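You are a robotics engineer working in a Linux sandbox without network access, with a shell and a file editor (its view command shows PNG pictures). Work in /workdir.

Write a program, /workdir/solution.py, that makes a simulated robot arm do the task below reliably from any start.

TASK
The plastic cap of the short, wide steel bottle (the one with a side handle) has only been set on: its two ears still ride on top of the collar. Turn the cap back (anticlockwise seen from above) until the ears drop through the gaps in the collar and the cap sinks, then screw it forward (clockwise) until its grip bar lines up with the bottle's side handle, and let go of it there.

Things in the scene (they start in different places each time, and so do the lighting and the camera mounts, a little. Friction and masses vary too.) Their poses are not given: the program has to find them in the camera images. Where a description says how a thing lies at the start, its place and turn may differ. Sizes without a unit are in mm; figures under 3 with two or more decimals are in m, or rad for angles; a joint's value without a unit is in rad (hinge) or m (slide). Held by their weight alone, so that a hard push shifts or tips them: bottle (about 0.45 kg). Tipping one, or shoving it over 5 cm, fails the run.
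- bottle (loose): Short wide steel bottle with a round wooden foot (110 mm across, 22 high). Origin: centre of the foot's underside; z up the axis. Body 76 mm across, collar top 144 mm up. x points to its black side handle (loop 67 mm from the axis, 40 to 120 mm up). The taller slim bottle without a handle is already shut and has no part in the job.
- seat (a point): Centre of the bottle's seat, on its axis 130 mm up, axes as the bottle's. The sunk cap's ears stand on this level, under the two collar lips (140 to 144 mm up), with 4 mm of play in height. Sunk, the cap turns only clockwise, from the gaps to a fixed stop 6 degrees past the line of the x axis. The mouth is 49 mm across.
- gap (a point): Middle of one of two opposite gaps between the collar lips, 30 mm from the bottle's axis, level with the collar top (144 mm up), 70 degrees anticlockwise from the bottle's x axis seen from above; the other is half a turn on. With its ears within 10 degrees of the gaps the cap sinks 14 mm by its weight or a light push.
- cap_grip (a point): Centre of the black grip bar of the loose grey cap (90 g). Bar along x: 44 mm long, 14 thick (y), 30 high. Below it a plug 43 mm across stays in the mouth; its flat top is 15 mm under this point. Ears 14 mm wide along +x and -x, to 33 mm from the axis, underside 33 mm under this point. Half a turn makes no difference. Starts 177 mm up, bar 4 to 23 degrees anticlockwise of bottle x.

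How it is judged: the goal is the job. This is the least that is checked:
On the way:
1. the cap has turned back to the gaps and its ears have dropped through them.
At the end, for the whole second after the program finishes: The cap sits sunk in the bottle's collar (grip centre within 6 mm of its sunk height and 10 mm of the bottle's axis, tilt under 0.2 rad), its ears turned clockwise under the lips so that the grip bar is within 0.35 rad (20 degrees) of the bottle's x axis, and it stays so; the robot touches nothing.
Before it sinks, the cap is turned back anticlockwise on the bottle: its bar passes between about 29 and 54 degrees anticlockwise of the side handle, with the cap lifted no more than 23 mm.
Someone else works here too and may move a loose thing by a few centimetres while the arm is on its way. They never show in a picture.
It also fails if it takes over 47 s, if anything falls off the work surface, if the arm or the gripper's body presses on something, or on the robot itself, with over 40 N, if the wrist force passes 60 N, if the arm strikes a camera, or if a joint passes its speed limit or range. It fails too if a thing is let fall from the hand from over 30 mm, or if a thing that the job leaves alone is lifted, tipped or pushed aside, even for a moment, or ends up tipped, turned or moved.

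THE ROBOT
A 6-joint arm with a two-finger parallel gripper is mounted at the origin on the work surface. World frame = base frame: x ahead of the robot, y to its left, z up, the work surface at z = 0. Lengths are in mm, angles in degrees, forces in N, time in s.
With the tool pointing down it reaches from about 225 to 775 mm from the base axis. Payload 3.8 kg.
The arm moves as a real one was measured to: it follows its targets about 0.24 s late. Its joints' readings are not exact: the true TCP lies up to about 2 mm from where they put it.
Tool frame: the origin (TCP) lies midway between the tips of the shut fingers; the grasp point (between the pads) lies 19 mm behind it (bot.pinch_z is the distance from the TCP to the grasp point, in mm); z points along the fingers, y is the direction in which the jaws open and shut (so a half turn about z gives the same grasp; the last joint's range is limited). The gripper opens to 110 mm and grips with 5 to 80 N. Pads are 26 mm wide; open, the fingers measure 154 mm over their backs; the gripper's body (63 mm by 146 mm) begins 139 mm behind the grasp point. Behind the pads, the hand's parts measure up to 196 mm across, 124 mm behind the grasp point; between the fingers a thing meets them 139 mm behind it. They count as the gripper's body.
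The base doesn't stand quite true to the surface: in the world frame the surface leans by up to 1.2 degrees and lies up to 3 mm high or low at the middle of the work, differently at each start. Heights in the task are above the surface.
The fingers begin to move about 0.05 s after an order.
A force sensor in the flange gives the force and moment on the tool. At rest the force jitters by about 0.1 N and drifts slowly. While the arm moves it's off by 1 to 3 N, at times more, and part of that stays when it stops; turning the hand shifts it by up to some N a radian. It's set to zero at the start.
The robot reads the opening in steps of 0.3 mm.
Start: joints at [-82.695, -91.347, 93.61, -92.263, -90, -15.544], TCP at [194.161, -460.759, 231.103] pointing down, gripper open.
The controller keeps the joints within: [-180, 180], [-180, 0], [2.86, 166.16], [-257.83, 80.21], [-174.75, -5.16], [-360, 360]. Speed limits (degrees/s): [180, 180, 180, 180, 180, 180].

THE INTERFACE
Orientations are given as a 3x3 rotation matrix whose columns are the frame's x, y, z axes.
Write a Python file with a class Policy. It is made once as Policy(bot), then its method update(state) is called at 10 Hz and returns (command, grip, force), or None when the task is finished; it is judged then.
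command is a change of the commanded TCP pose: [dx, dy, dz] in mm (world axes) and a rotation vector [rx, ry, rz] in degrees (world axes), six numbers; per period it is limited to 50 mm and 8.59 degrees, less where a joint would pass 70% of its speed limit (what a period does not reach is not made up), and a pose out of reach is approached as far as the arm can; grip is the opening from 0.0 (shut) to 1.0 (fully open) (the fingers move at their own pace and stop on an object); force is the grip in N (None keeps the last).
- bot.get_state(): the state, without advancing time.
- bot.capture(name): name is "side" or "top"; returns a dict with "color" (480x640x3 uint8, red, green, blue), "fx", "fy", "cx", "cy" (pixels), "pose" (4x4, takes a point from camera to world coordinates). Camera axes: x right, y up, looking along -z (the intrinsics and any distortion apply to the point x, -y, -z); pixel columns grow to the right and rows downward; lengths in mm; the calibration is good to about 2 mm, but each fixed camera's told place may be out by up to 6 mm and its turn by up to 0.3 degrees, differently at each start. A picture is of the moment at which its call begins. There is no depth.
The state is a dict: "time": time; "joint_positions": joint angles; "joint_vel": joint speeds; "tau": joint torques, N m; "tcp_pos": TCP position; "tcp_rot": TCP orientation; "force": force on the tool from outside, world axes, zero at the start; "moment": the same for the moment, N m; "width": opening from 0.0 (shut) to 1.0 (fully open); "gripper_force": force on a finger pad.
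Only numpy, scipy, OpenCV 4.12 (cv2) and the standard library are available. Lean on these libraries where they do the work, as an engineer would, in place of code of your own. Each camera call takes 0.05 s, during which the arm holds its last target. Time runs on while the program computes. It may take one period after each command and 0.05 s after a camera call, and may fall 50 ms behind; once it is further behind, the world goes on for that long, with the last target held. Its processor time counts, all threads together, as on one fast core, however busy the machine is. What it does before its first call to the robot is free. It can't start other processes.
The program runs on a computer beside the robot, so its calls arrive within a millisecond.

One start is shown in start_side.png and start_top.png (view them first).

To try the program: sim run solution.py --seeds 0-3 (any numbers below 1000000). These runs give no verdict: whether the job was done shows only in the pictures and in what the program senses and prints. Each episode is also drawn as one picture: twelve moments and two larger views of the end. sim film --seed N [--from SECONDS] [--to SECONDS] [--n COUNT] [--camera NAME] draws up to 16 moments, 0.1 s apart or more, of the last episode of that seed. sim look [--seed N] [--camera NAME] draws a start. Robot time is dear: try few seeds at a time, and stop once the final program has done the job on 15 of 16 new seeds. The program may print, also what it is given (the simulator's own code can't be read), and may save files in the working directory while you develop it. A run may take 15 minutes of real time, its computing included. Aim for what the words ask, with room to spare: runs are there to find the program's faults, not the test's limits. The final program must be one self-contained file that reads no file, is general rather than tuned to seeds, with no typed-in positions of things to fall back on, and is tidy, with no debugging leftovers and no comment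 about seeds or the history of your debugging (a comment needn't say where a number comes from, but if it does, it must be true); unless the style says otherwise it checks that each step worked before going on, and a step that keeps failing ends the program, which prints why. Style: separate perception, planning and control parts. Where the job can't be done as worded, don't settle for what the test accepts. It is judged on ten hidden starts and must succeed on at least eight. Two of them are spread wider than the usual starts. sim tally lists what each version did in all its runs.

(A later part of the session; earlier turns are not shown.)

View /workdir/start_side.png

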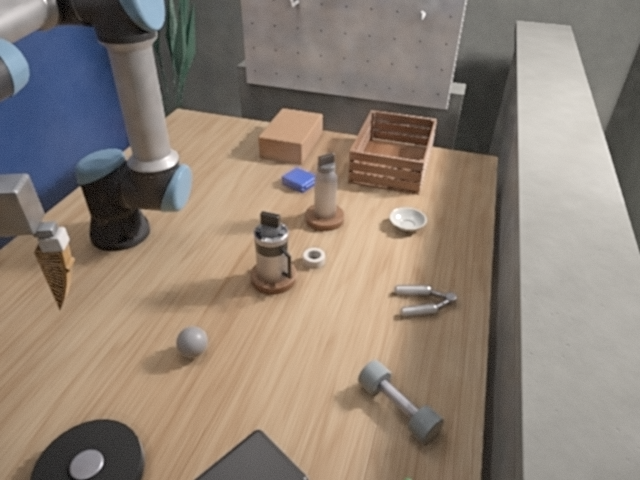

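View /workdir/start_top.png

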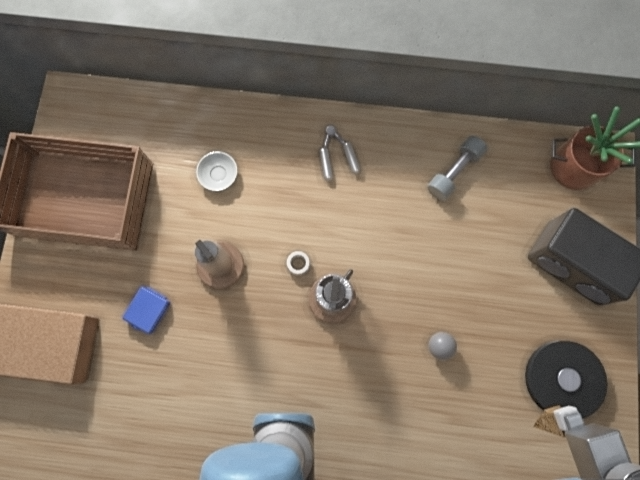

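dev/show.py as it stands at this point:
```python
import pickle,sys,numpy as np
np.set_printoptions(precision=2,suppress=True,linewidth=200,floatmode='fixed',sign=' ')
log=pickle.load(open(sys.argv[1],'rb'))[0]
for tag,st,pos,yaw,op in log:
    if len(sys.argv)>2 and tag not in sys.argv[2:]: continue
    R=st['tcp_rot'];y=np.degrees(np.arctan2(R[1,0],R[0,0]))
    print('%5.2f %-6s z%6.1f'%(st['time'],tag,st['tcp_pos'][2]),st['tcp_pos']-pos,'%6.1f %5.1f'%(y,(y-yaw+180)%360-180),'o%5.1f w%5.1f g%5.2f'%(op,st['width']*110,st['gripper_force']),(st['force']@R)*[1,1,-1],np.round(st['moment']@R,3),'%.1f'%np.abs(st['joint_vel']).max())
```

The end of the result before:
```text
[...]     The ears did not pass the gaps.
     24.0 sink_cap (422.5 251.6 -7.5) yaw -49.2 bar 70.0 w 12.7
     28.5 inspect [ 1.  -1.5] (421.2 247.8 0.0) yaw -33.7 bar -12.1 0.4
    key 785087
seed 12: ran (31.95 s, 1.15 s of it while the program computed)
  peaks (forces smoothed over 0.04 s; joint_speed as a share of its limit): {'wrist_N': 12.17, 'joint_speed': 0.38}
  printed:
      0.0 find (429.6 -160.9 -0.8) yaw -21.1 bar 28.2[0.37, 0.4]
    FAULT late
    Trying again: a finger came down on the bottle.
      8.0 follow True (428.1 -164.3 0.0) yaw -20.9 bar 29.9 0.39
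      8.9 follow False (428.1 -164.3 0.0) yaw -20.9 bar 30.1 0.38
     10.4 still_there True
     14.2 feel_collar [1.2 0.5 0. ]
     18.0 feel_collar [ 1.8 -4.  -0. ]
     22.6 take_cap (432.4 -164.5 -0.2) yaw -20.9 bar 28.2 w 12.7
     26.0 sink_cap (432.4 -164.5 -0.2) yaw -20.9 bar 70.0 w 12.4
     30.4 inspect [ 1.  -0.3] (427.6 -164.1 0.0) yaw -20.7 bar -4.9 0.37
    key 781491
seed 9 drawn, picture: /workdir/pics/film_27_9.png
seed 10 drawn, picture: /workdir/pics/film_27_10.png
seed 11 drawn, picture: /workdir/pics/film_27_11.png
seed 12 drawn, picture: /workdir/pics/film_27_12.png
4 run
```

```bash
cd /workdir; python3 - <<'E'
import pickle,glob,numpy as np
from scipy.ndimage import median_filter
for f in sorted(glob.glob('dev/r_*.pk')):
    log,sh=pickle.load(open(f,'rb'))
    M=np.array([st['moment']@st['tcp_rot'] for t,st,p,h,o in log if o==0]);H=np.array([h for t,st,p,h,o in log if o==0]);W=[st['width']*110 for t,st,p,h,o in log if o==0]
    A=np.vander(H-H.mean(),3);r=M-A@np.linalg.lstsq(A,M,rcond=None)[0]
    print(f,np.abs(r).max(0).round(2),round(min(W),1),round(max(W),1))
E
python3 dev/show.py dev/r_781491.pk sink_c | cut -c1-7,52-140; sed -n '/^class Eyes/,$p' solution.py
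```

```text
dev/r_759799.pk [0.03 0.02 0.02] 12.7 12.7
dev/r_773403.pk [0.02 0.05 0.02] 12.7 12.7
dev/r_775137.pk [0.05 0.06 0.03] 12.7 12.7
dev/r_777593.pk [0.03 0.06 0.02] 12.7 12.7
dev/r_778259.pk [0.05 0.02 0.03] 12.7 12.7
dev/r_781491.pk [0.04 0.03 0.02] 12.4 12.7
dev/r_781586.pk [0.04 0.06 0.03] 12.7 12.7
dev/r_785087.pk [0.12 0.44 0.02] 12.7 12.7
dev/r_788016.pk [0.05 0.05 0.06] 12.7 12.7
dev/r_796710.pk [0.7  0.55 0.03] 12.7 12.7
dev/r_805008.pk [0.04 0.03 0.02] 12.7 12.7
dev/r_805417.pk [0.02 0.03 0.04] 12.7 12.7
22.67 s.0 o  0.0 w 12.7 g20.00 [-1.26 -1.31 -0.58] [-0.02  0.03 -0.07] 0.1
22.77 s.0 o  0.0 w 12.4 g20.00 [-0.86 -1.60 -0.89] [-0.06  0.04 -0.04] 0.6
22.87 s.0 o  0.0 w 12.4 g20.00 [-1.43 -1.49 -1.08] [-0.05  0.04 -0.05] 0.6
22.97 s.7 o  0.0 w 12.4 g20.00 [-0.96 -1.82 -0.98] [-0.07  0.02 -0.05] 0.9
23.07 s.4 o  0.0 w 12.4 g20.00 [-0.67 -1.77 -0.81] [-0.08  0.02 -0.04] 5.6
23.17 s.4 o  0.0 w 12.4 g20.00 [-0.70 -1.91 -1.14] [-0.10  0.04 -0.06] 13.4
23.27 s.4 o  0.0 w 12.4 g20.00 [-1.72 -1.32 -0.14] [-0.08  0.05 -0.07] 22.3
23.37 s.1 o  0.0 w 12.4 g20.00 [-1.77 -1.46 -0.43] [-0.06  0.04 -0.05] 30.5
23.47 s.4 o  0.0 w 12.4 g20.00 [-1.30 -1.63 -1.14] [-0.11  0.03 -0.06] 37.4
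23.57 s.2 o  0.0 w 12.4 g20.00 [-2.35 -1.74 -1.47] [-0.10  0.04 -0.06] 42.2
23.67 s.5 o  0.0 w 12.4 g20.00 [-1.67 -2.96 -1.36] [-0.09  0.06 -0.08] 45.0
23.77 s.2 o  0.0 w 12.4 g20.00 [-1.42 -2.68 -1.76] [-0.10  0.06 -0.09] 45.5
23.87 s.5 o  0.0 w 12.4 g20.00 [-1.60 -2.08 -0.92] [-0.09  0.05 -0.07] 43.8
23.97 s.3 o  0.0 w 12.4 g20.00 [-0.72 -2.20 -0.81] [-0.11  0.02 -0.07] 39.8
24.07 s.5 o  0.0 w 12.4 g20.00 [-1.66 -2.24 -1.09] [-0.11  0.06 -0.09] 33.6
24.17 s.2 o  0.0 w 12.4 g20.00 [-0.93 -2.07 -0.93] [-0.09  0.03 -0.07] 25.1
24.27 s.2 o  0.0 w 12.4 g20.00 [-0.77 -2.91 -0.84] [-0.10  0.04 -0.07] 15.6
24.37 s.0 o  0.0 w 12.4 g20.00 [-1.22 -3.32 -1.20] [-0.14  0.05 -0.08] 8.0
24.47 s.5 o  0.0 w 12.4 g20.00 [-0.76 -3.06 -0.88] [-0.12  0.03 -0.07] 3.7
24.57 s.2 o  0.0 w 12.4 g20.00 [-0.99 -3.14 -0.93] [-0.13  0.05 -0.08] 1.7
24.67 s.1 o  0.0 w 12.4 g20.00 [-1.29 -2.96 -0.37] [-0.11  0.05 -0.09] 1.0
24.77 s.0 o  0.0 w 12.4 g20.00 [-1.46 -2.70 -0.45] [-0.10  0.07 -0.08] 1.3
24.87 s.0 o  0.0 w 12.4 g20.00 [-1.06 -2.35 -0.57] [-0.10  0.07 -0.09] 1.5
24.97 s.0 o  0.0 w 12.4 g20.00 [-1.81 -2.50 -1.42] [-0.13  0.05 -0.08] 1.6
25.07 s.0 o  0.0 w 12.4 g20.00 [-0.61 -2.67 -1.46] [-0.14  0.04 -0.07] 1.7
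25.17 s.0 o  0.0 w 12.4 g20.00 [-1.57 -2.31 -1.33] [-0.10  0.04 -0.06] 1.8
25.27 s.0 o  0.0 w 12.4 g20.00 [-0.99 -2.48 -1.02] [-0.13  0.03 -0.05] 1.7
25.37 s.0 o  0.0 w 12.4 g20.00 [-0.87 -2.95 -1.32] [-0.12  0.03 -0.06] 1.7
25.47 s.0 o  0.0 w 12.4 g20.00 [-0.71 -2.76 -0.72] [-0.10  0.05 -0.08] 1.7
25.57 s.0 o  0.0 w 12.4 g20.00 [-1.45 -2.80 -0.42] [-0.09  0.06 -0.08] 1.7
25.67 s.0 o  0.0 w 12.4 g20.00 [-1.38 -1.73 -0.25] [-0.07  0.07 -0.07] 1.7
25.77 s.0 o  0.0 w 12.4 g20.00 [-0.66 -2.44 -1.11] [-0.08  0.04 -0.06] 1.4
25.87 s.0 o  0.0 w 12.4 g20.00 [-1.42 -2.17 -0.73] [-0.09  0.06 -0.07] 0.8
25.97 s.0 o  0.0 w 12.4 g20.00 [-1.09 -2.16 -0.49] [-0.07  0.05 -0.07] 0.3
class Eyes:
    """Finds the bottle with both cameras, then follows it with the side one (the arm blocks the other)."""
    LIKELY, CERTAIN = 0.15, 0.25    # likeness, per view

    def __init__(self, bot):
        self.bot = bot
        self.side_eye = None
        self.bottle = None          # the best estimate
        self.in_side_view = None    # the same pose as the side camera places it

    def find(self):
        top, side = View(self.bot.capture("top")), View(self.bot.capture("side"))
        best, best_likeness = None, self.LIKELY
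        for place in likely_places(top, side, count=3):
            try:
                sketches = [Sketch(top, best_place_near(top, place, 6)),
                            Sketch(side, best_place_near(side, place, 32))]
            except StepFailed:
                continue
            find_handle(sketches, 180)
            sweep(sketches, "bar", np.arange(-90.0, 90.0, 10.0))
            refine(sketches, rounds=10)
            likeness = np.mean([sketch.likeness() for sketch in sketches])
            if likeness > best_likeness:
                best, best_likeness = sketches, likeness
            if best_likeness > self.CERTAIN:
                break
        if best is None:
            raise StepFailed("the bottle with the handle is not in the pictures")
        x, y, z = triangulate(best)
        self.side_eye, self.in_side_view = side.eye, best[1].bottle
        self.bottle = replace(self.in_side_view, x=x, y=y, z=z)
        return self.bottle

    def follow(self):
        """Look again and update the estimate; says whether the bottle has been moved."""
        side, before = View(self.bot.capture("side")), self.in_side_view
        sketch = Sketch(side, best_place_near(side, before, 70))
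        find_handle([sketch], 45)
        refine([sketch], rounds=6)
        if sketch.likeness() < self.LIKELY:
            raise StepFailed("the side camera has lost the bottle")
        now = sketch.bottle
        dx, dy, _ = now.origin - before.origin
        if np.hypot(dx, dy) < 3.0:
            return False
        self.in_side_view = replace(now, bar=before.bar)
        self.bottle = replace(self.bottle.changed(x=dx, y=dy), yaw=now.yaw)
        return True

    def still_there(self):
        """A quick, rough check on the bottle's place that stands the fingers being in the picture."""
        side, before = View(self.bot.capture("side")), self.in_side_view
        return np.linalg.norm(best_place_near(side, before, 60).origin - before.origin) < 9.0

    def inspect(self, bar_direction):
        """Whether the cap is sunk, and the angle from the handle to a bar left in this direction."""
        side, before = View(self.bot.capture("side")), self.in_side_view
        guess = replace(best_place_near(side, before, 20), bar=wrap(bar_direction - before.yaw, 180))
        sketches = [Sketch(side, replace(guess, sunk=sunk)) for sunk in (0.0, SINK)]
        for sketch in sketches:
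            find_handle([sketch], 45)
            sketch.change(bar=before.yaw - sketch.bottle.yaw)
            refine([sketch], rounds=5)
        best = min(sketches, key=Sketch.misfit)
        if best.likeness() < self.LIKELY:
            raise StepFailed("the side camera has lost the bottle")
        return best.bottle.sunk == SINK, wrap(bar_direction - best.bottle.yaw, 180)


# ======================================================================================
# Planning
# ======================================================================================
# A hand pose is the place of the fingertips and the hand's heading: the direction of the tool's
# x axis, with the fingers pointing down. The jaws open across the heading.
TRAVEL_Z = 250.0                    # fingertip heights, like those of the bottle
HOVER_Z = BAR_TOP + 25.0
BESIDE_CAP_Z = COLLAR_TOP + 16.0
FEEL_Z = COLLAR_TOP - 18.0
GRIP_Z = PLUG_TOP + 4.0
HEIGHT_DOUBT = 11.0                 # how far out the cameras' idea of the height may be
LIFT = 1.5                          # keeps the ears off the lips while turning back
LOCKING_DEPTH = SINK - 2.0          # the middle of the play between seat and lips
IN_LINE = 8.0                       # the bar counts as in line with the handle within this angle
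PERIOD = 0.1


def above(bottle, height):
    return bottle.origin + [0.0, 0.0, height]


def nearest_heading(direction, heading):
    """The heading along this direction, either way, that is the least turn from the given one."""
    return heading + wrap(direction - heading, 180)


def feeling_headings(bottle, camera, heading):
    """Two headings at right angles at which to feel the collar.

    The fingers stay 45 degrees from the handle and don't pass over it in between. At the first
    heading they stand to either side of the camera's line of sight.
    """
    sight = bearing(camera - bottle.origin)
    side = min((1, -1), key=lambda sign: abs(wrap(bottle.yaw + 45 * sign - sight, 180)))
    first = nearest_heading(bottle.yaw + 45 * side, heading)
    return first, first - 90 * side


def path(start, start_heading, goal, goal_heading, speed, turn_rate, eased=True):
    """Hand poses one period apart, swinging round the base so as never to come close to it."""
    start_polar, goal_polar = (np.array([np.hypot(*p[:2]), bearing(p), p[2]]) for p in (start, goal))
    duration = max(np.linalg.norm(goal - start) / speed, abs(goal_heading - start_heading) / turn_rate)
    shares = np.linspace(0.0, 1.0, int(np.ceil(duration / PERIOD)) + 1 + eased)[1:]
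    for share in shares ** 2 * (3 - 2 * shares) if eased else shares:
        radius, angle, z = start_polar + share * (goal_polar - start_polar)
        yield rot_z(angle) @ [radius, 0.0, z], start_heading + share * (goal_heading - start_heading)


# ======================================================================================
# Control
# ======================================================================================
FULL_OPENING = 110.0
COLLAR_OPENING = 75.5               # opening read when both pads just touch the collar
STRADDLE_OPENING = 28.0             # clears the bar, yet the tips land on the plug
HELD_OPENING = (11.0, 15.5)         # openings read with the bar square between the pads
LIGHT_GRIP, FIRM_GRIP = 5.0, 20.0
TIME_LIMIT = 43.5                   # leaves time to let go and draw back


class Arm:
    """Motions of the arm and the fingers. Each is a generator of one order per period."""

    def __init__(self, state):
        self.state = state
        self.place = np.array(state["tcp_pos"], float)      # as commanded
        self.rotation = np.array(state["tcp_rot"], float)
        self.heading = bearing(self.rotation[:, 0])
        self.opening, self.grip = FULL_OPENING, LIGHT_GRIP

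    @property
    def tcp(self):
        return np.array(self.state["tcp_pos"], float)

    @property
    def width(self):
        return self.state["width"] * FULL_OPENING

    def order(self, place=None, heading=None):
        place = self.place if place is None else place
        self.heading = self.heading if heading is None else heading
        rotation = rot_z(self.heading) @ np.diag([1.0, -1.0, -1.0])
        turn = Rotation.from_matrix(rotation @ self.rotation.T).as_rotvec(degrees=True)
        command = np.concatenate([place - self.place, turn])
        self.place, self.rotation = place, rotation
        return command, self.opening / FULL_OPENING, self.grip

    def pause(self, periods):
        for _ in range(periods):
            yield self.order()

    def arrived(self, within):
        turn_left = wrap(self.heading - bearing(np.asarray(self.state["tcp_rot"])[:, 0]))
        return np.linalg.norm(self.place - self.tcp) < within and abs(turn_left) < within

    def move(self, place=None, heading=None, speed=60.0, turn_rate=50.0, within=0.5, stop=None, eased=True):
        """Go to a pose and wait for the arm. Returns False at once if `stop()` comes true."""
        place = self.place if place is None else np.array(place, float)
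        heading = self.heading if heading is None else heading
        for pose in path(self.place, self.heading, place, heading, speed, turn_rate, eased):
            yield self.order(*pose)
            if stop and stop():
                return False
        for _ in range(15):
            if self.arrived(within):
                return True
            yield self.order()
            if stop and stop():
                return False
        raise StepFailed(f"the arm did not get to {np.round(place)}")

    def lower(self, z, speed, stop):
        """Go straight down. If `stop()` comes true, recoil and return the height where it did."""
        if (yield from self.move([*self.place[:2], z], speed=speed, stop=stop, eased=False)):
            return None
        met = self.tcp[2]
        yield self.order(np.array([*self.place[:2], met + 3.0]))
        return met

    def set_opening(self, opening, grip=LIGHT_GRIP):
        """Work the fingers and wait until they have come to rest."""
        self.opening, self.grip = opening, grip
        yield self.order()
        for _ in range(10):
            before = self.width
            yield self.order()
            if abs(self.width - before) < 0.5 or abs(self.width - opening) < 2.0:
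                break

    def pad_touches(self):
        return self.state["gripper_force"] > 0.15

    def load_watch(self):
        """A test for a new load on the hand. Good only while the hand doesn't turn, which shifts the sensor."""
        start = self.state
        return lambda: (np.linalg.norm(np.subtract(self.state["force"], start["force"])) > 6.0
                        or np.linalg.norm(np.subtract(self.state["moment"], start["moment"])) > 0.7)

    def touch_watch(self):
        """A test for the empty hand meeting anything."""
        loaded = self.load_watch()
        return lambda: self.pad_touches() or loaded()

    def feel_collar(self):
        """Close the jaws slowly until a pad touches; returns the way from the hand to the axis.

        The side is read from the wrist moment, which the long fingers make far clearer than the force.
        """
        jaw_axis, hinge_axis = self.rotation[:, 1], self.rotation[:, 0]
        moments = [hinge_axis @ self.state["moment"]]
        while not self.pad_touches():
            if self.opening < COLLAR_OPENING - 6.0:
                raise StepFailed("the fingers did not find the collar")
            moments.append(hinge_axis @ self.state["moment"])
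            self.opening -= 2.0
            yield self.order()
        loaded = hinge_axis @ self.state["moment"]
        yield self.order()
        push = 2 * np.median(moments[-5:]) - loaded - hinge_axis @ self.state["moment"]
        offset = np.sign(push) * max(self.width - COLLAR_OPENING, 0.0) / 2
        self.opening = FULL_OPENING
        yield self.order()
        return offset * jaw_axis


class Job:
    """The steps of the job in order, each checked before the next."""

    def __init__(self, eyes, arm):
        self.eyes, self.arm = eyes, arm
        self.bottle = None

    def run(self):
        yield from self.attempt(self.find_bottle)
        yield from self.attempt(self.find_axis)
        yield from self.attempt(self.take_cap)
        yield from self.sink_cap()
        yield from self.lock_cap()

    def attempt(self, step, tries=3):
        for remaining in reversed(range(tries)):
            try:
                return (yield from step())
            except StepFailed as failure:
                if not remaining:
                    raise
                print(f"Trying again: {failure}.")
                yield from self.draw_back()

    def draw_back(self):
        """Let go of whatever is held and rise clear of the bottle."""
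        arm = self.arm
        yield from arm.set_opening(FULL_OPENING)
        yield from arm.move([*arm.place[:2], max(arm.place[2], HOVER_Z + HEIGHT_DOUBT)], speed=110, within=3.0)

    def find_bottle(self):
        self.bottle = self.eyes.find()
        yield self.arm.order()

    def reach_round_collar(self):
        """Bring the open fingers down round the collar, looking on the way in case it is moved."""
        arm, eyes = self.arm, self.eyes
        for _ in range(4):
            first, second = feeling_headings(eyes.bottle, eyes.side_eye, arm.heading)
            if np.linalg.norm((eyes.bottle.origin - arm.place)[:2]) > 80.0:
                yield from arm.move(above(eyes.bottle, TRAVEL_Z), first, speed=220, within=25.0)
            yield from arm.move(above(eyes.bottle, HOVER_Z), first, speed=80, within=2.0)
            if eyes.follow():
                continue
            clear = yield from arm.move(above(eyes.bottle, BESIDE_CAP_Z), within=2.0, stop=arm.touch_watch())
            if not clear:
                yield arm.order(arm.tcp + [0.0, 0.0, 5.0])
            elif eyes.still_there():
                break
            yield from self.draw_back()
        else:
            raise StepFailed("the bottle does not stay in one place")
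        self.bottle = eyes.bottle
        if (yield from arm.lower(self.bottle.z + FEEL_Z, 25.0, arm.touch_watch())) is not None:
            raise StepFailed("a finger came down on the bottle")
        return second

    def find_axis(self):
        """Centre the hand on the bottle by touching the collar from two directions."""
        arm = self.arm
        second_heading = yield from self.reach_round_collar()
        for heading in (second_heading, None):
            yield from arm.pause(1)
            offset = yield from arm.feel_collar()
            if np.linalg.norm(offset) > 15.0:
                raise StepFailed("the collar is not where the cameras saw it")
            yield from arm.move(arm.place + offset, heading, speed=30)
        self.bottle = replace(self.bottle, x=arm.place[0], y=arm.place[1])

    def take_cap(self):
        """Feel for the top of the plug to learn the height, then grip the bar just above it."""
        arm, bottle = self.arm, self.bottle
        start = above(bottle, PLUG_TOP + HEIGHT_DOUBT)
        yield from arm.move(start, nearest_heading(bottle.yaw + bottle.bar, arm.heading), within=1.5)
        yield from arm.set_opening(STRADDLE_OPENING)
        plug_top = yield from arm.lower(bottle.z + PLUG_TOP - HEIGHT_DOUBT - 3.0, 12.0, arm.touch_watch())
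        if plug_top is None:
            raise StepFailed("the fingers did not find the top of the cap")
        self.bottle = replace(bottle, z=plug_top - PLUG_TOP)
        yield from self.grip_bar()

    def grip_bar(self):
        arm = self.arm
        yield from arm.move(above(self.bottle, GRIP_Z - self.bottle.sunk), speed=20)
        for opening in np.arange(STRADDLE_OPENING, HELD_OPENING[0], -4.0):
            arm.opening = opening
            yield arm.order()
        yield from arm.set_opening(0.0, FIRM_GRIP)
        self.check_hold()

    def check_hold(self):
        if not HELD_OPENING[0] < self.arm.width < HELD_OPENING[1]:
            raise StepFailed(f"the bar is not square in the jaws (opening {self.arm.width:.1f} mm)")

    def turn_bar_to(self, bar):
        yield from self.arm.move(heading=self.arm.heading + bar - self.bottle.bar, turn_rate=35)
        self.bottle = replace(self.bottle, bar=bar)
        self.check_hold()

    def sink_cap(self):
        """Turn back to the gaps and lower the ears through them, trying to either side if they catch."""
        arm = self.arm
        for miss in (0.0, 14.0, -14.0):
            yield from arm.move(above(self.bottle, GRIP_Z + LIFT), speed=20, within=1.0)
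            yield from self.turn_bar_to(GAP_ANGLE + miss)
            caught = yield from arm.lower(self.bottle.z + GRIP_Z - LOCKING_DEPTH, 12.0, arm.load_watch())
            if caught is None:
                self.bottle = replace(self.bottle, bar=GAP_ANGLE, sunk=SINK)
                return
            print("The ears did not pass the gaps.")
        raise StepFailed("the cap does not sink")

    def lock_cap(self):
        """Turn forward to the handle, set the cap on its seat, let go and look at the result."""
        arm = self.arm
        for remaining in (1, 0):
            yield from arm.move(above(self.bottle, GRIP_Z - LOCKING_DEPTH), speed=10)
            yield from self.turn_bar_to(0.0)
            yield from arm.move(above(self.bottle, GRIP_Z - SINK + 0.7), speed=10)
            yield from self.draw_back()
            sunk, bar = self.eyes.inspect(arm.heading)
            if not sunk:
                raise StepFailed("the cap does not look sunk")
            if bar < IN_LINE:       # the stop keeps the bar from going too far the other way
                return
            if remaining:
                print(f"Trying again: the bar is {bar:.0f} degrees short of the handle.")
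                self.bottle = replace(self.bottle, bar=bar)
                yield from arm.move(above(self.bottle, GRIP_Z - SINK + 4.0), speed=80, within=2.0)
                yield from arm.set_opening(STRADDLE_OPENING)
                yield from self.grip_bar()
        raise StepFailed(f"the bar is still {bar:.0f} degrees short of the handle")


class Policy:
    def __init__(self, bot):
        self.job = Job(Eyes(bot), Arm(bot.get_state()))
        self.orders = self.job.run()
        self.giving_up = False

    def update(self, state):
        self.job.arm.state = state
        try:
            if state["time"] > TIME_LIMIT and not self.giving_up:
                raise StepFailed("time has run out")
            return next(self.orders, None)
        except StepFailed as failure:
            print(f"Stopping: {failure}.")
            if self.giving_up:
                return None
            self.giving_up, self.orders = True, self.job.draw_back()
            return self.update(state)
```

```bash
cd /workdir; python3 - <<'E'
s=open('solution.py').read()
def rep(a,b):
    global s
    assert s.count(a)==1,a
    s=s.replace(a,b)
rep('''        self.place = np.array(state["tcp_pos"], float)      # as commanded
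        self.rotation = np.array(state["tcp_rot"], float)
        self.heading = bearing(self.rotation[:, 0])
        self.opening, self.grip = FULL_OPENING, LIGHT_GRIP
''','''        self.opening, self.grip = FULL_OPENING, LIGHT_GRIP
        self.adopt_present_pose()

    def adopt_present_pose(self):
        """Take the pose of the resting arm as the commanded one, from which orders are counted."""
        self.place, self.rotation = self.tcp, np.array(self.state["tcp_rot"], float)
        self.heading = bearing(self.rotation[:, 0])
''')
rep('''        raise StepFailed(f"the arm did not get to''','''        self.adopt_present_pose()
        raise StepFailed(f"the arm did not get to''')
rep('''            if eyes.follow():
                continue''','''            if eyes.follow():
                print("The bottle has been moved; following it.")
                continue''')
rep('''other way
                return''','''other way
                print(f"Done: the cap is sunk, its bar {bar:+.0f} degrees from the handle.")
                return''')
rep("A quick, rough check on the bottle's place that stands the fingers being in the picture.","A quick, rough check on the bottle's place that works with the fingers beside it.")
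rep('''        """A test for a new load on the hand. Good only while the hand doesn't turn, which shifts the sensor."""''','''        """A test for a new load on the hand. Not for use in a turn, which shifts the sensor's zero."""''')
rep("# fingertip heights, like those of the bottle","# fingertip heights above the underside of the foot")
rep('''class Policy:
''','''class Policy:
    """Runs the job; if it fails, says why, lets go and draws back."""

''')
open('solution.py','w').write(s)
E
cat > dev/fault2.py <<'E'

_t=Job.turn_bar_to;ONCE=[1]
def t(s,bar):
    if bar==0 and ONCE: ONCE.pop();bar=25.
    yield from _t(s,bar)
Job.turn_bar_to=t
E
cat solution.py dev/wrap.py dev/fault2.py > dev/trace_f.py; sim run dev/trace_f.py --seeds 13; sim run solution.py --seeds 100-103
```

```text
seed 13: ran (33.18 s, 1.08 s of it while the program computed)
  peaks (forces smoothed over 0.04 s; joint_speed as a share of its limit): {'wrist_N': 9.52, 'joint_speed': 0.38}
  printed:
      0.0 find (448.4 -197.6 0.5) yaw -16.5 bar 28.8[0.39, 0.48]
      3.5 follow False (443.7 -198.6 0.0) yaw -16.3 bar 26.1 0.46
      5.0 still_there True
      8.8 feel_collar [-0.2 -0.1 -0. ]
     12.9 feel_collar [ 0.6 -1.1 -0. ]
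     17.6 take_cap (448.9 -198.9 -1.3) yaw -16.5 bar 28.8 w 12.7
     20.9 sink_cap (448.9 -198.9 -1.3) yaw -16.5 bar 70.0 w 12.7
     24.6 inspect [ 1.  25.3] (444.3 -197.4 0.0) yaw -16.8 bar 20.2 0.46
    Trying again: the bar is 25 degrees short of the handle.
     31.7 inspect [ 1. -0.] (444.2 -197.4 0.0) yaw -16.7 bar -7.0 0.48
    Done: the cap is sunk, its bar -0 degrees from the handle.
    key 807841
seed 13 drawn, picture: /workdir/pics/film_28_13.png
1 run
seed 100: ran (28.53 s, 1.88 s of it while the program computed)
  peaks (forces smoothed over 0.04 s; joint_speed as a share of its limit): {'wrist_N': 9.07, 'joint_speed': 0.38}
  printed:
    Done: the cap is sunk, its bar +1 degrees from the handle.
seed 101: ran (27.37 s, 0.82 s of it while the program computed)
  peaks (forces smoothed over 0.04 s; joint_speed as a share of its limit): {'wrist_N': 12.5, 'joint_speed': 0.38}
  printed:
    Done: the cap is sunk, its bar -3 degrees from the handle.
seed 102: ran (27.89 s, 0.84 s of it while the program computed)
  peaks (forces smoothed over 0.04 s; joint_speed as a share of its limit): {'wrist_N': 7.53, 'joint_speed': 0.38}
  printed:
    Done: the cap is sunk, its bar +1 degrees from the handle.
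seed 103: ran (27.67 s, 0.92 s of it while the program computed)
  peaks (forces smoothed over 0.04 s; joint_speed as a share of its limit): {'wrist_N': 13.73, 'joint_speed': 0.38}
  printed:
    Done: the cap is sunk, its bar +0 degrees from the handle.
seed 100 drawn, picture: /workdir/pics/film_32_100.png
seed 101 drawn, picture: /workdir/pics/film_32_101.png
seed 102 drawn, picture: /workdir/pics/film_32_102.png
seed 103 drawn, picture: /workdir/pics/film_32_103.png
4 run
```

View /workdir/pics/film_32_100.png

```bash
cd /workdir; sim run solution.py --seeds 104-109 | grep -v -e printed: -e drawn
```

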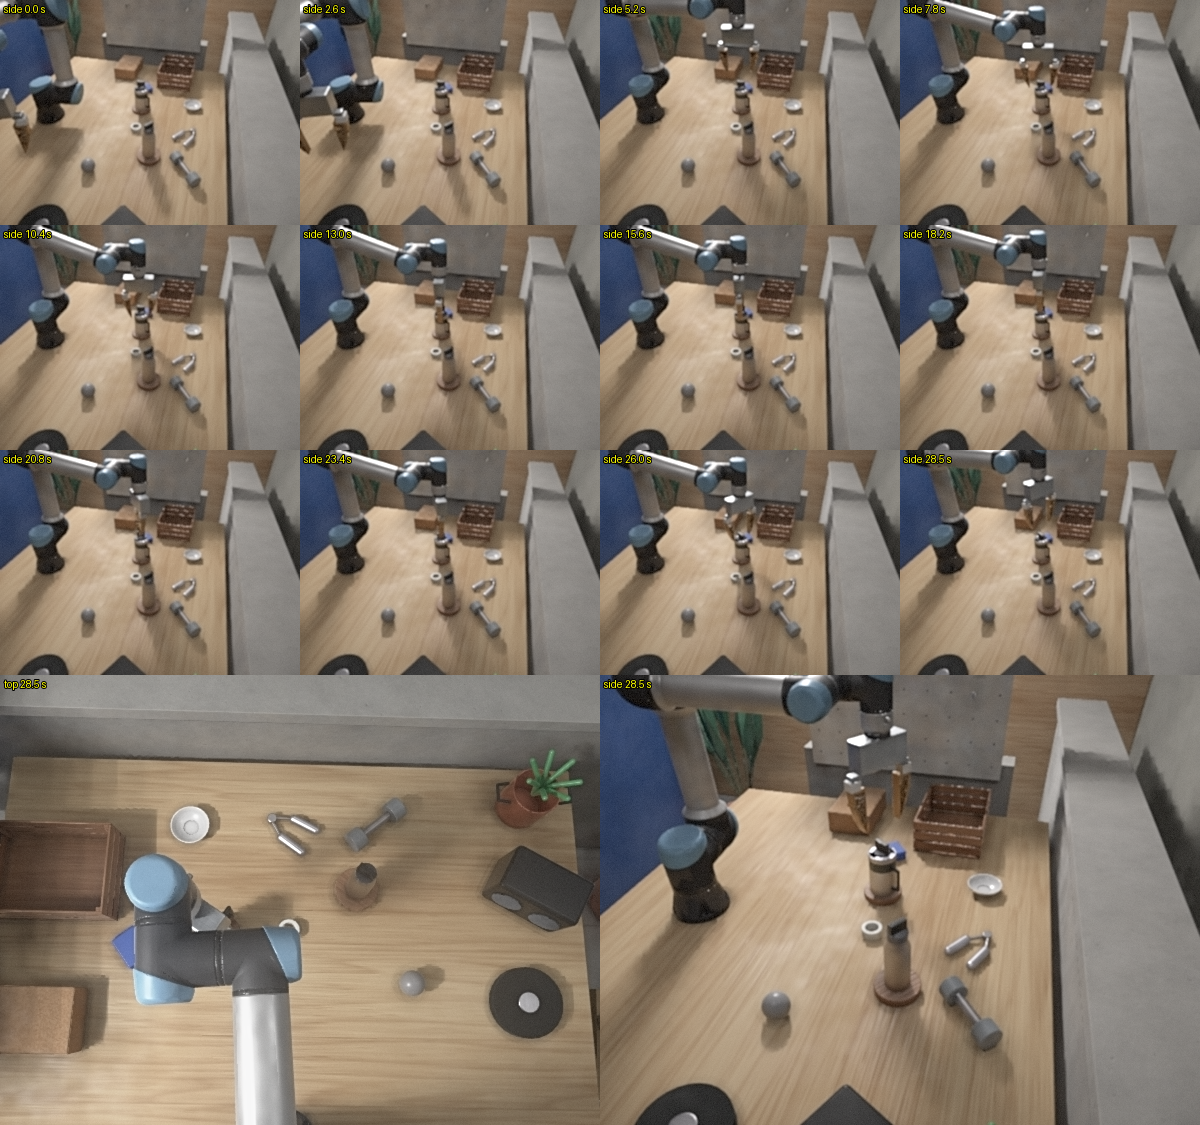

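```text
seed 104: ran (27.71 s, 0.86 s of it while the program computed)
  peaks (forces smoothed over 0.04 s; joint_speed as a share of its limit): {'wrist_N': 9.48, 'joint_speed': 0.38}
    Done: the cap is sunk, its bar +1 degrees from the handle.
seed 105: ran (27.9 s, 0.95 s of it while the program computed)
  peaks (forces smoothed over 0.04 s; joint_speed as a share of its limit): {'wrist_N': 9.28, 'joint_speed': 0.39}
    Done: the cap is sunk, its bar -2 degrees from the handle.
seed 106: ran (27.05 s, 1.0 s of it while the program computed)
  peaks (forces smoothed over 0.04 s; joint_speed as a share of its limit): {'wrist_N': 7.26, 'joint_speed': 0.38}
    Done: the cap is sunk, its bar -1 degrees from the handle.
seed 107: ran (29.22 s, 0.97 s of it while the program computed)
  peaks (forces smoothed over 0.04 s; joint_speed as a share of its limit): {'wrist_N': 6.32, 'joint_speed': 0.38}
    Done: the cap is sunk, its bar -1 degrees from the handle.
seed 108: ran (27.91 s, 0.86 s of it while the program computed)
  peaks (forces smoothed over 0.04 s; joint_speed as a share of its limit): {'wrist_N': 13.27, 'joint_speed': 0.38}
    Done: the cap is sunk, its bar -2 degrees from the handle.
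seed 109: ran (27.07 s, 0.82 s of it while the program computed)
  peaks (forces smoothed over 0.04 s; joint_speed as a share of its limit): {'wrist_N': 8.82, 'joint_speed': 0.38}
    Done: the cap is sunk, its bar -1 degrees from the handle.
6 run
```

```bash
cd /workdir; sim run solution.py --seeds 110-115 | grep -v -e printed: -e drawn; sim tally; python3 - <<'E'
import cv2,glob,numpy as np
im=[]
for s in range(100,116):
    f=glob.glob(f'pics/film_*_{s}.png')[0];a=cv2.imread(f)[675:,600:][120:360,200:400]
    a=cv2.resize(a,None,fx=1.6*1.4,fy=1.6*1.4,interpolation=cv2.INTER_CUBIC);cv2.putText(a,str(s),(5,25),0,.8,(0,255,255),2);im.append(a)
for k in (0,1): cv2.imwrite(f'dev/e{k}.png',np.vstack([np.hstack(im[i:i+4]) for i in (8*k,8*k+4)]))
E
```

View /workdir/dev/e0.png

View /workdir/dev/e1.png

```text
seed 110: ran (27.37 s, 0.92 s of it while the program computed)
  peaks (forces smoothed over 0.04 s; joint_speed as a share of its limit): {'wrist_N': 12.57, 'joint_speed': 0.38}
    Done: the cap is sunk, its bar -1 degrees from the handle.
seed 111: ran (27.8 s, 0.85 s of it while the program computed)
  peaks (forces smoothed over 0.04 s; joint_speed as a share of its limit): {'wrist_N': 8.5, 'joint_speed': 0.38}
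    Done: the cap is sunk, its bar -2 degrees from the handle.
seed 112: ran (28.55 s, 0.8 s of it while the program computed)
  peaks (forces smoothed over 0.04 s; joint_speed as a share of its limit): {'wrist_N': 12.93, 'joint_speed': 0.38}
    Done: the cap is sunk, its bar +1 degrees from the handle.
seed 113: ran (28.5 s, 0.95 s of it while the program computed)
  peaks (forces smoothed over 0.04 s; joint_speed as a share of its limit): {'wrist_N': 9.05, 'joint_speed': 0.38}
    Done: the cap is sunk, its bar +1 degrees from the handle.
seed 114: ran (27.14 s, 0.89 s of it while the program computed)
  peaks (forces smoothed over 0.04 s; joint_speed as a share of its limit): {'wrist_N': 8.91, 'joint_speed': 0.38}
    Done: the cap is sunk, its bar -1 degrees from the handle.
seed 115: ran (27.6 s, 1.15 s of it while the program computed)
  peaks (forces smoothed over 0.04 s; joint_speed as a share of its limit): {'wrist_N': 8.24, 'joint_speed': 0.38}
    Done: the cap is sunk, its bar -1 degrees from the handle.
6 run
version 1, dev/grab.py: 2 runs, on seeds 0-1; peak wrist force 0 N, highest fall 0 mm, largest shift of a thing to be left alone 0 mm
version 2, dev/grab.py: 12 runs, on seeds 2-13; peak wrist force 0 N, highest fall 0 mm, largest shift of a thing to be left alone 0 mm
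version 3, dev/exp1.py: 1 runs, on seeds 3; peak wrist force 29 N, highest fall 0 mm, largest shift of a thing to be left alone 0 mm
version 4, dev/trace.py: 3 runs, on seeds 0-2; peak wrist force 10 N, highest fall 0 mm, largest shift of a thing to be left alone 0 mm
version 5, dev/trace.py: 5 runs, on seeds 4-8; peak wrist force 13 N, highest fall 0 mm, largest shift of a thing to be left alone 0 mm
version 6, dev/trace_f.py: 4 runs, on seeds 9-12; peak wrist force 14 N, highest fall 0 mm, largest shift of a thing to be left alone 0 mm
version 7, dev/trace_f.py: 1 runs, on seeds 13; peak wrist force 10 N, highest fall 0 mm, largest shift of a thing to be left alone 0 mm
version 8, solution.py as it stands: 16 runs, on seeds 100-115; peak wrist force 14 N, highest fall 0 mm, largest shift of a thing to be left alone 0 mm
```

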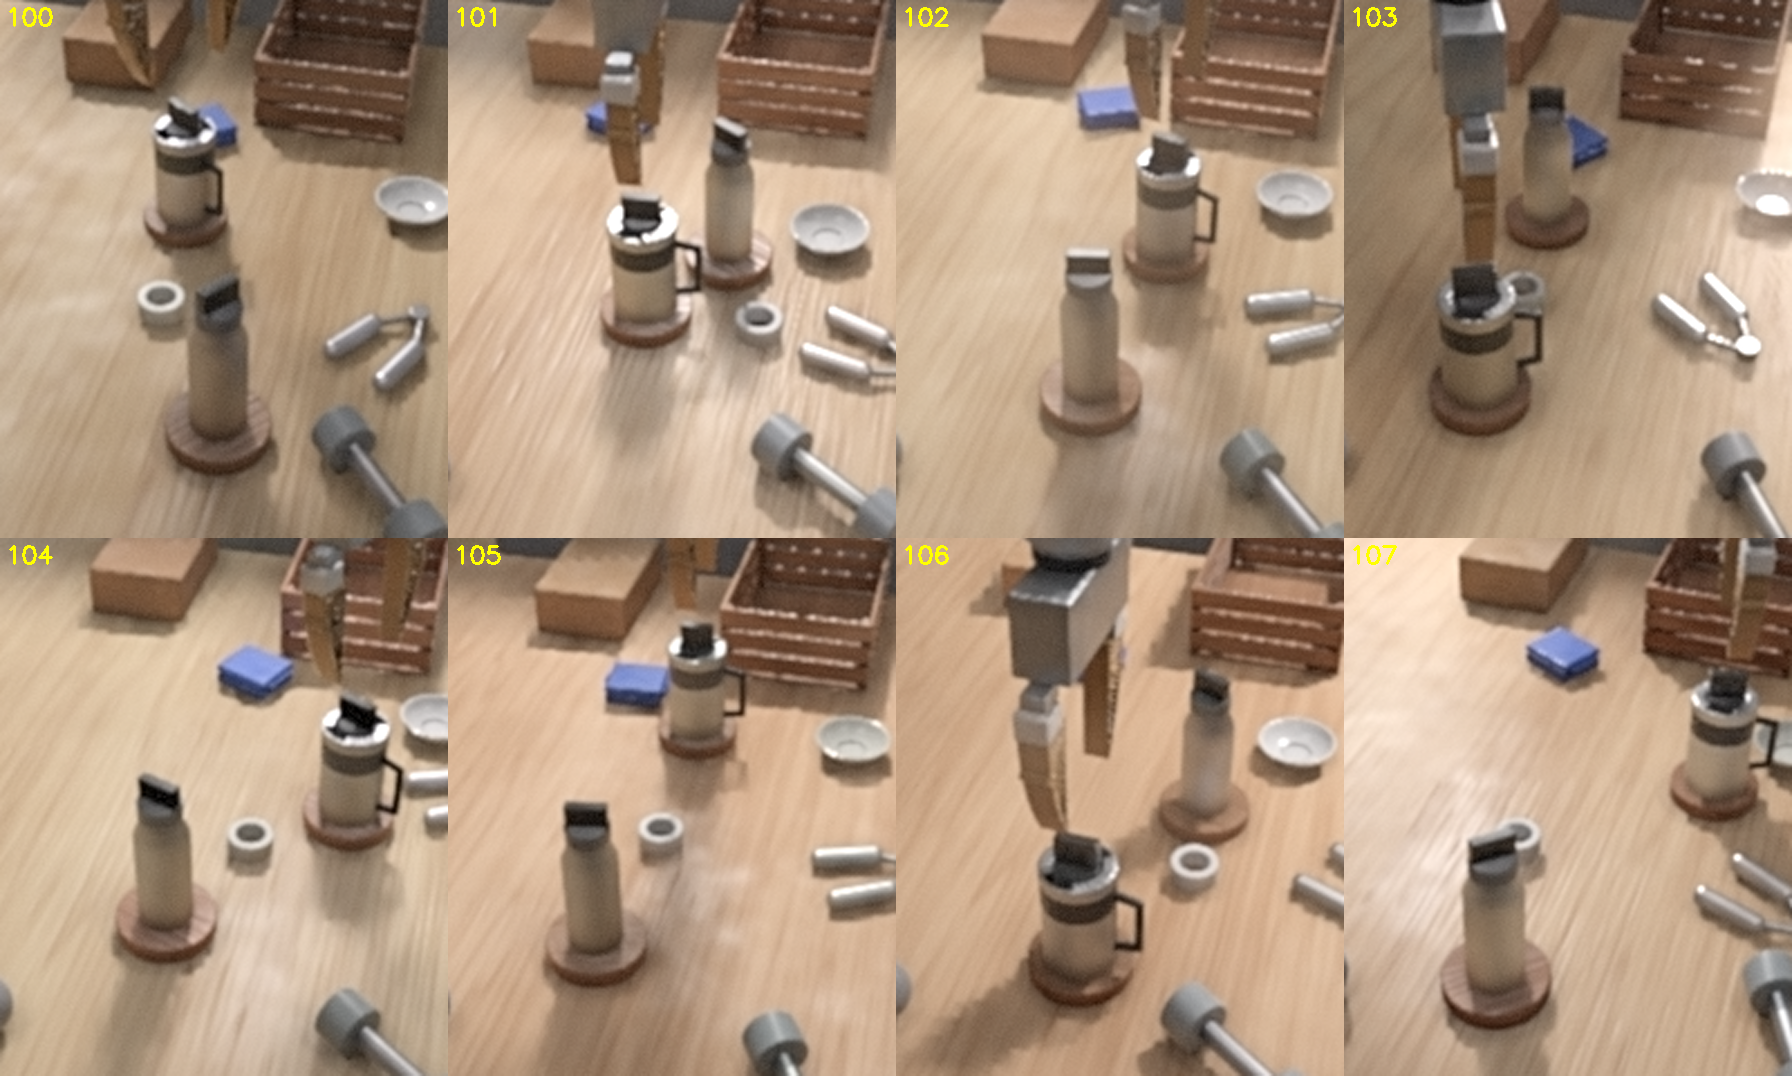

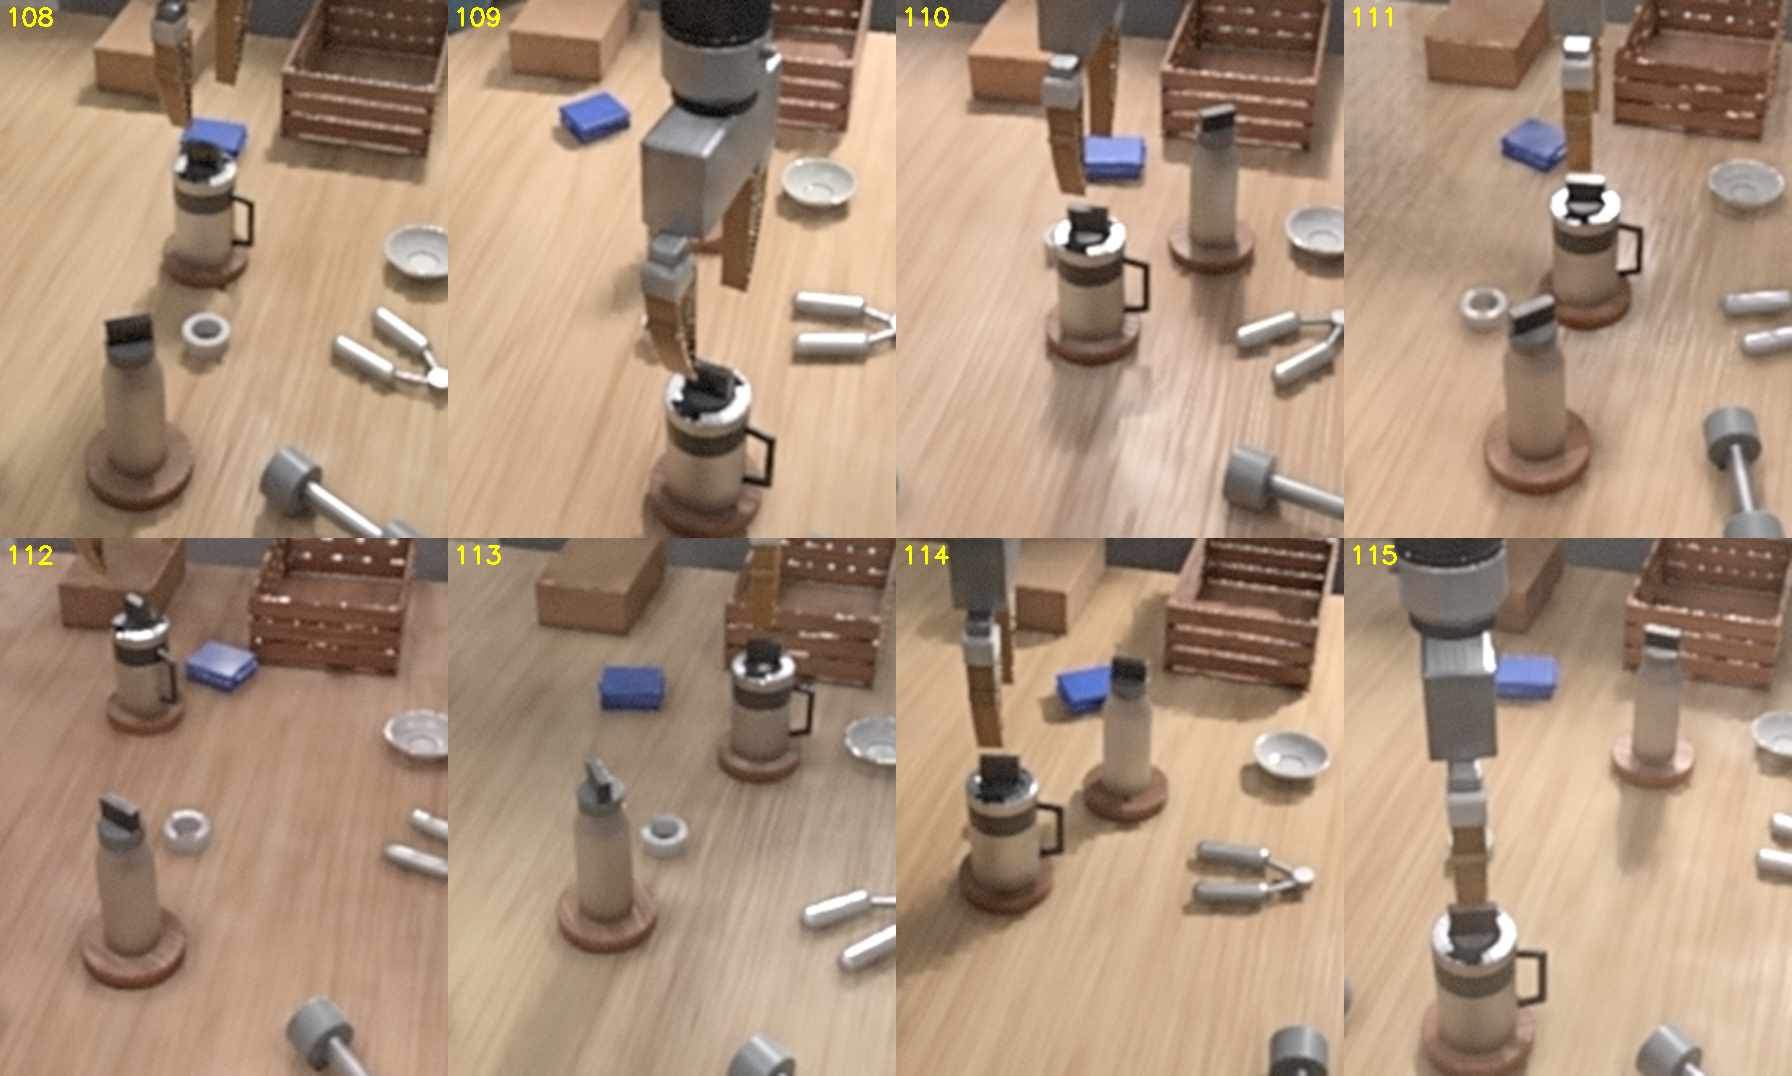

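```bash
cd /workdir; python3 - <<'E'
import re,ast
s=open('solution.py').read();ast.parse(s)
names=set(re.findall(r'def (\w+)',s))|set(re.findall(r'\b[A-Z][A-Z_]{2,}\b',s))
print('unused:',[n for n in names if len(re.findall(r'\b'+n+r'\b',s))<2])
print(re.findall(r'seed|pickle|open\(|debug',s),len(s.splitlines()),max(map(len,s.splitlines())))
E
```

```text
unused: ['CMP_GT', 'INTER_AREA', 'INTER_LINEAR', 'CMP_EQ', 'LUT', 'BORDER_REPLICATE']
[] 706 112
```

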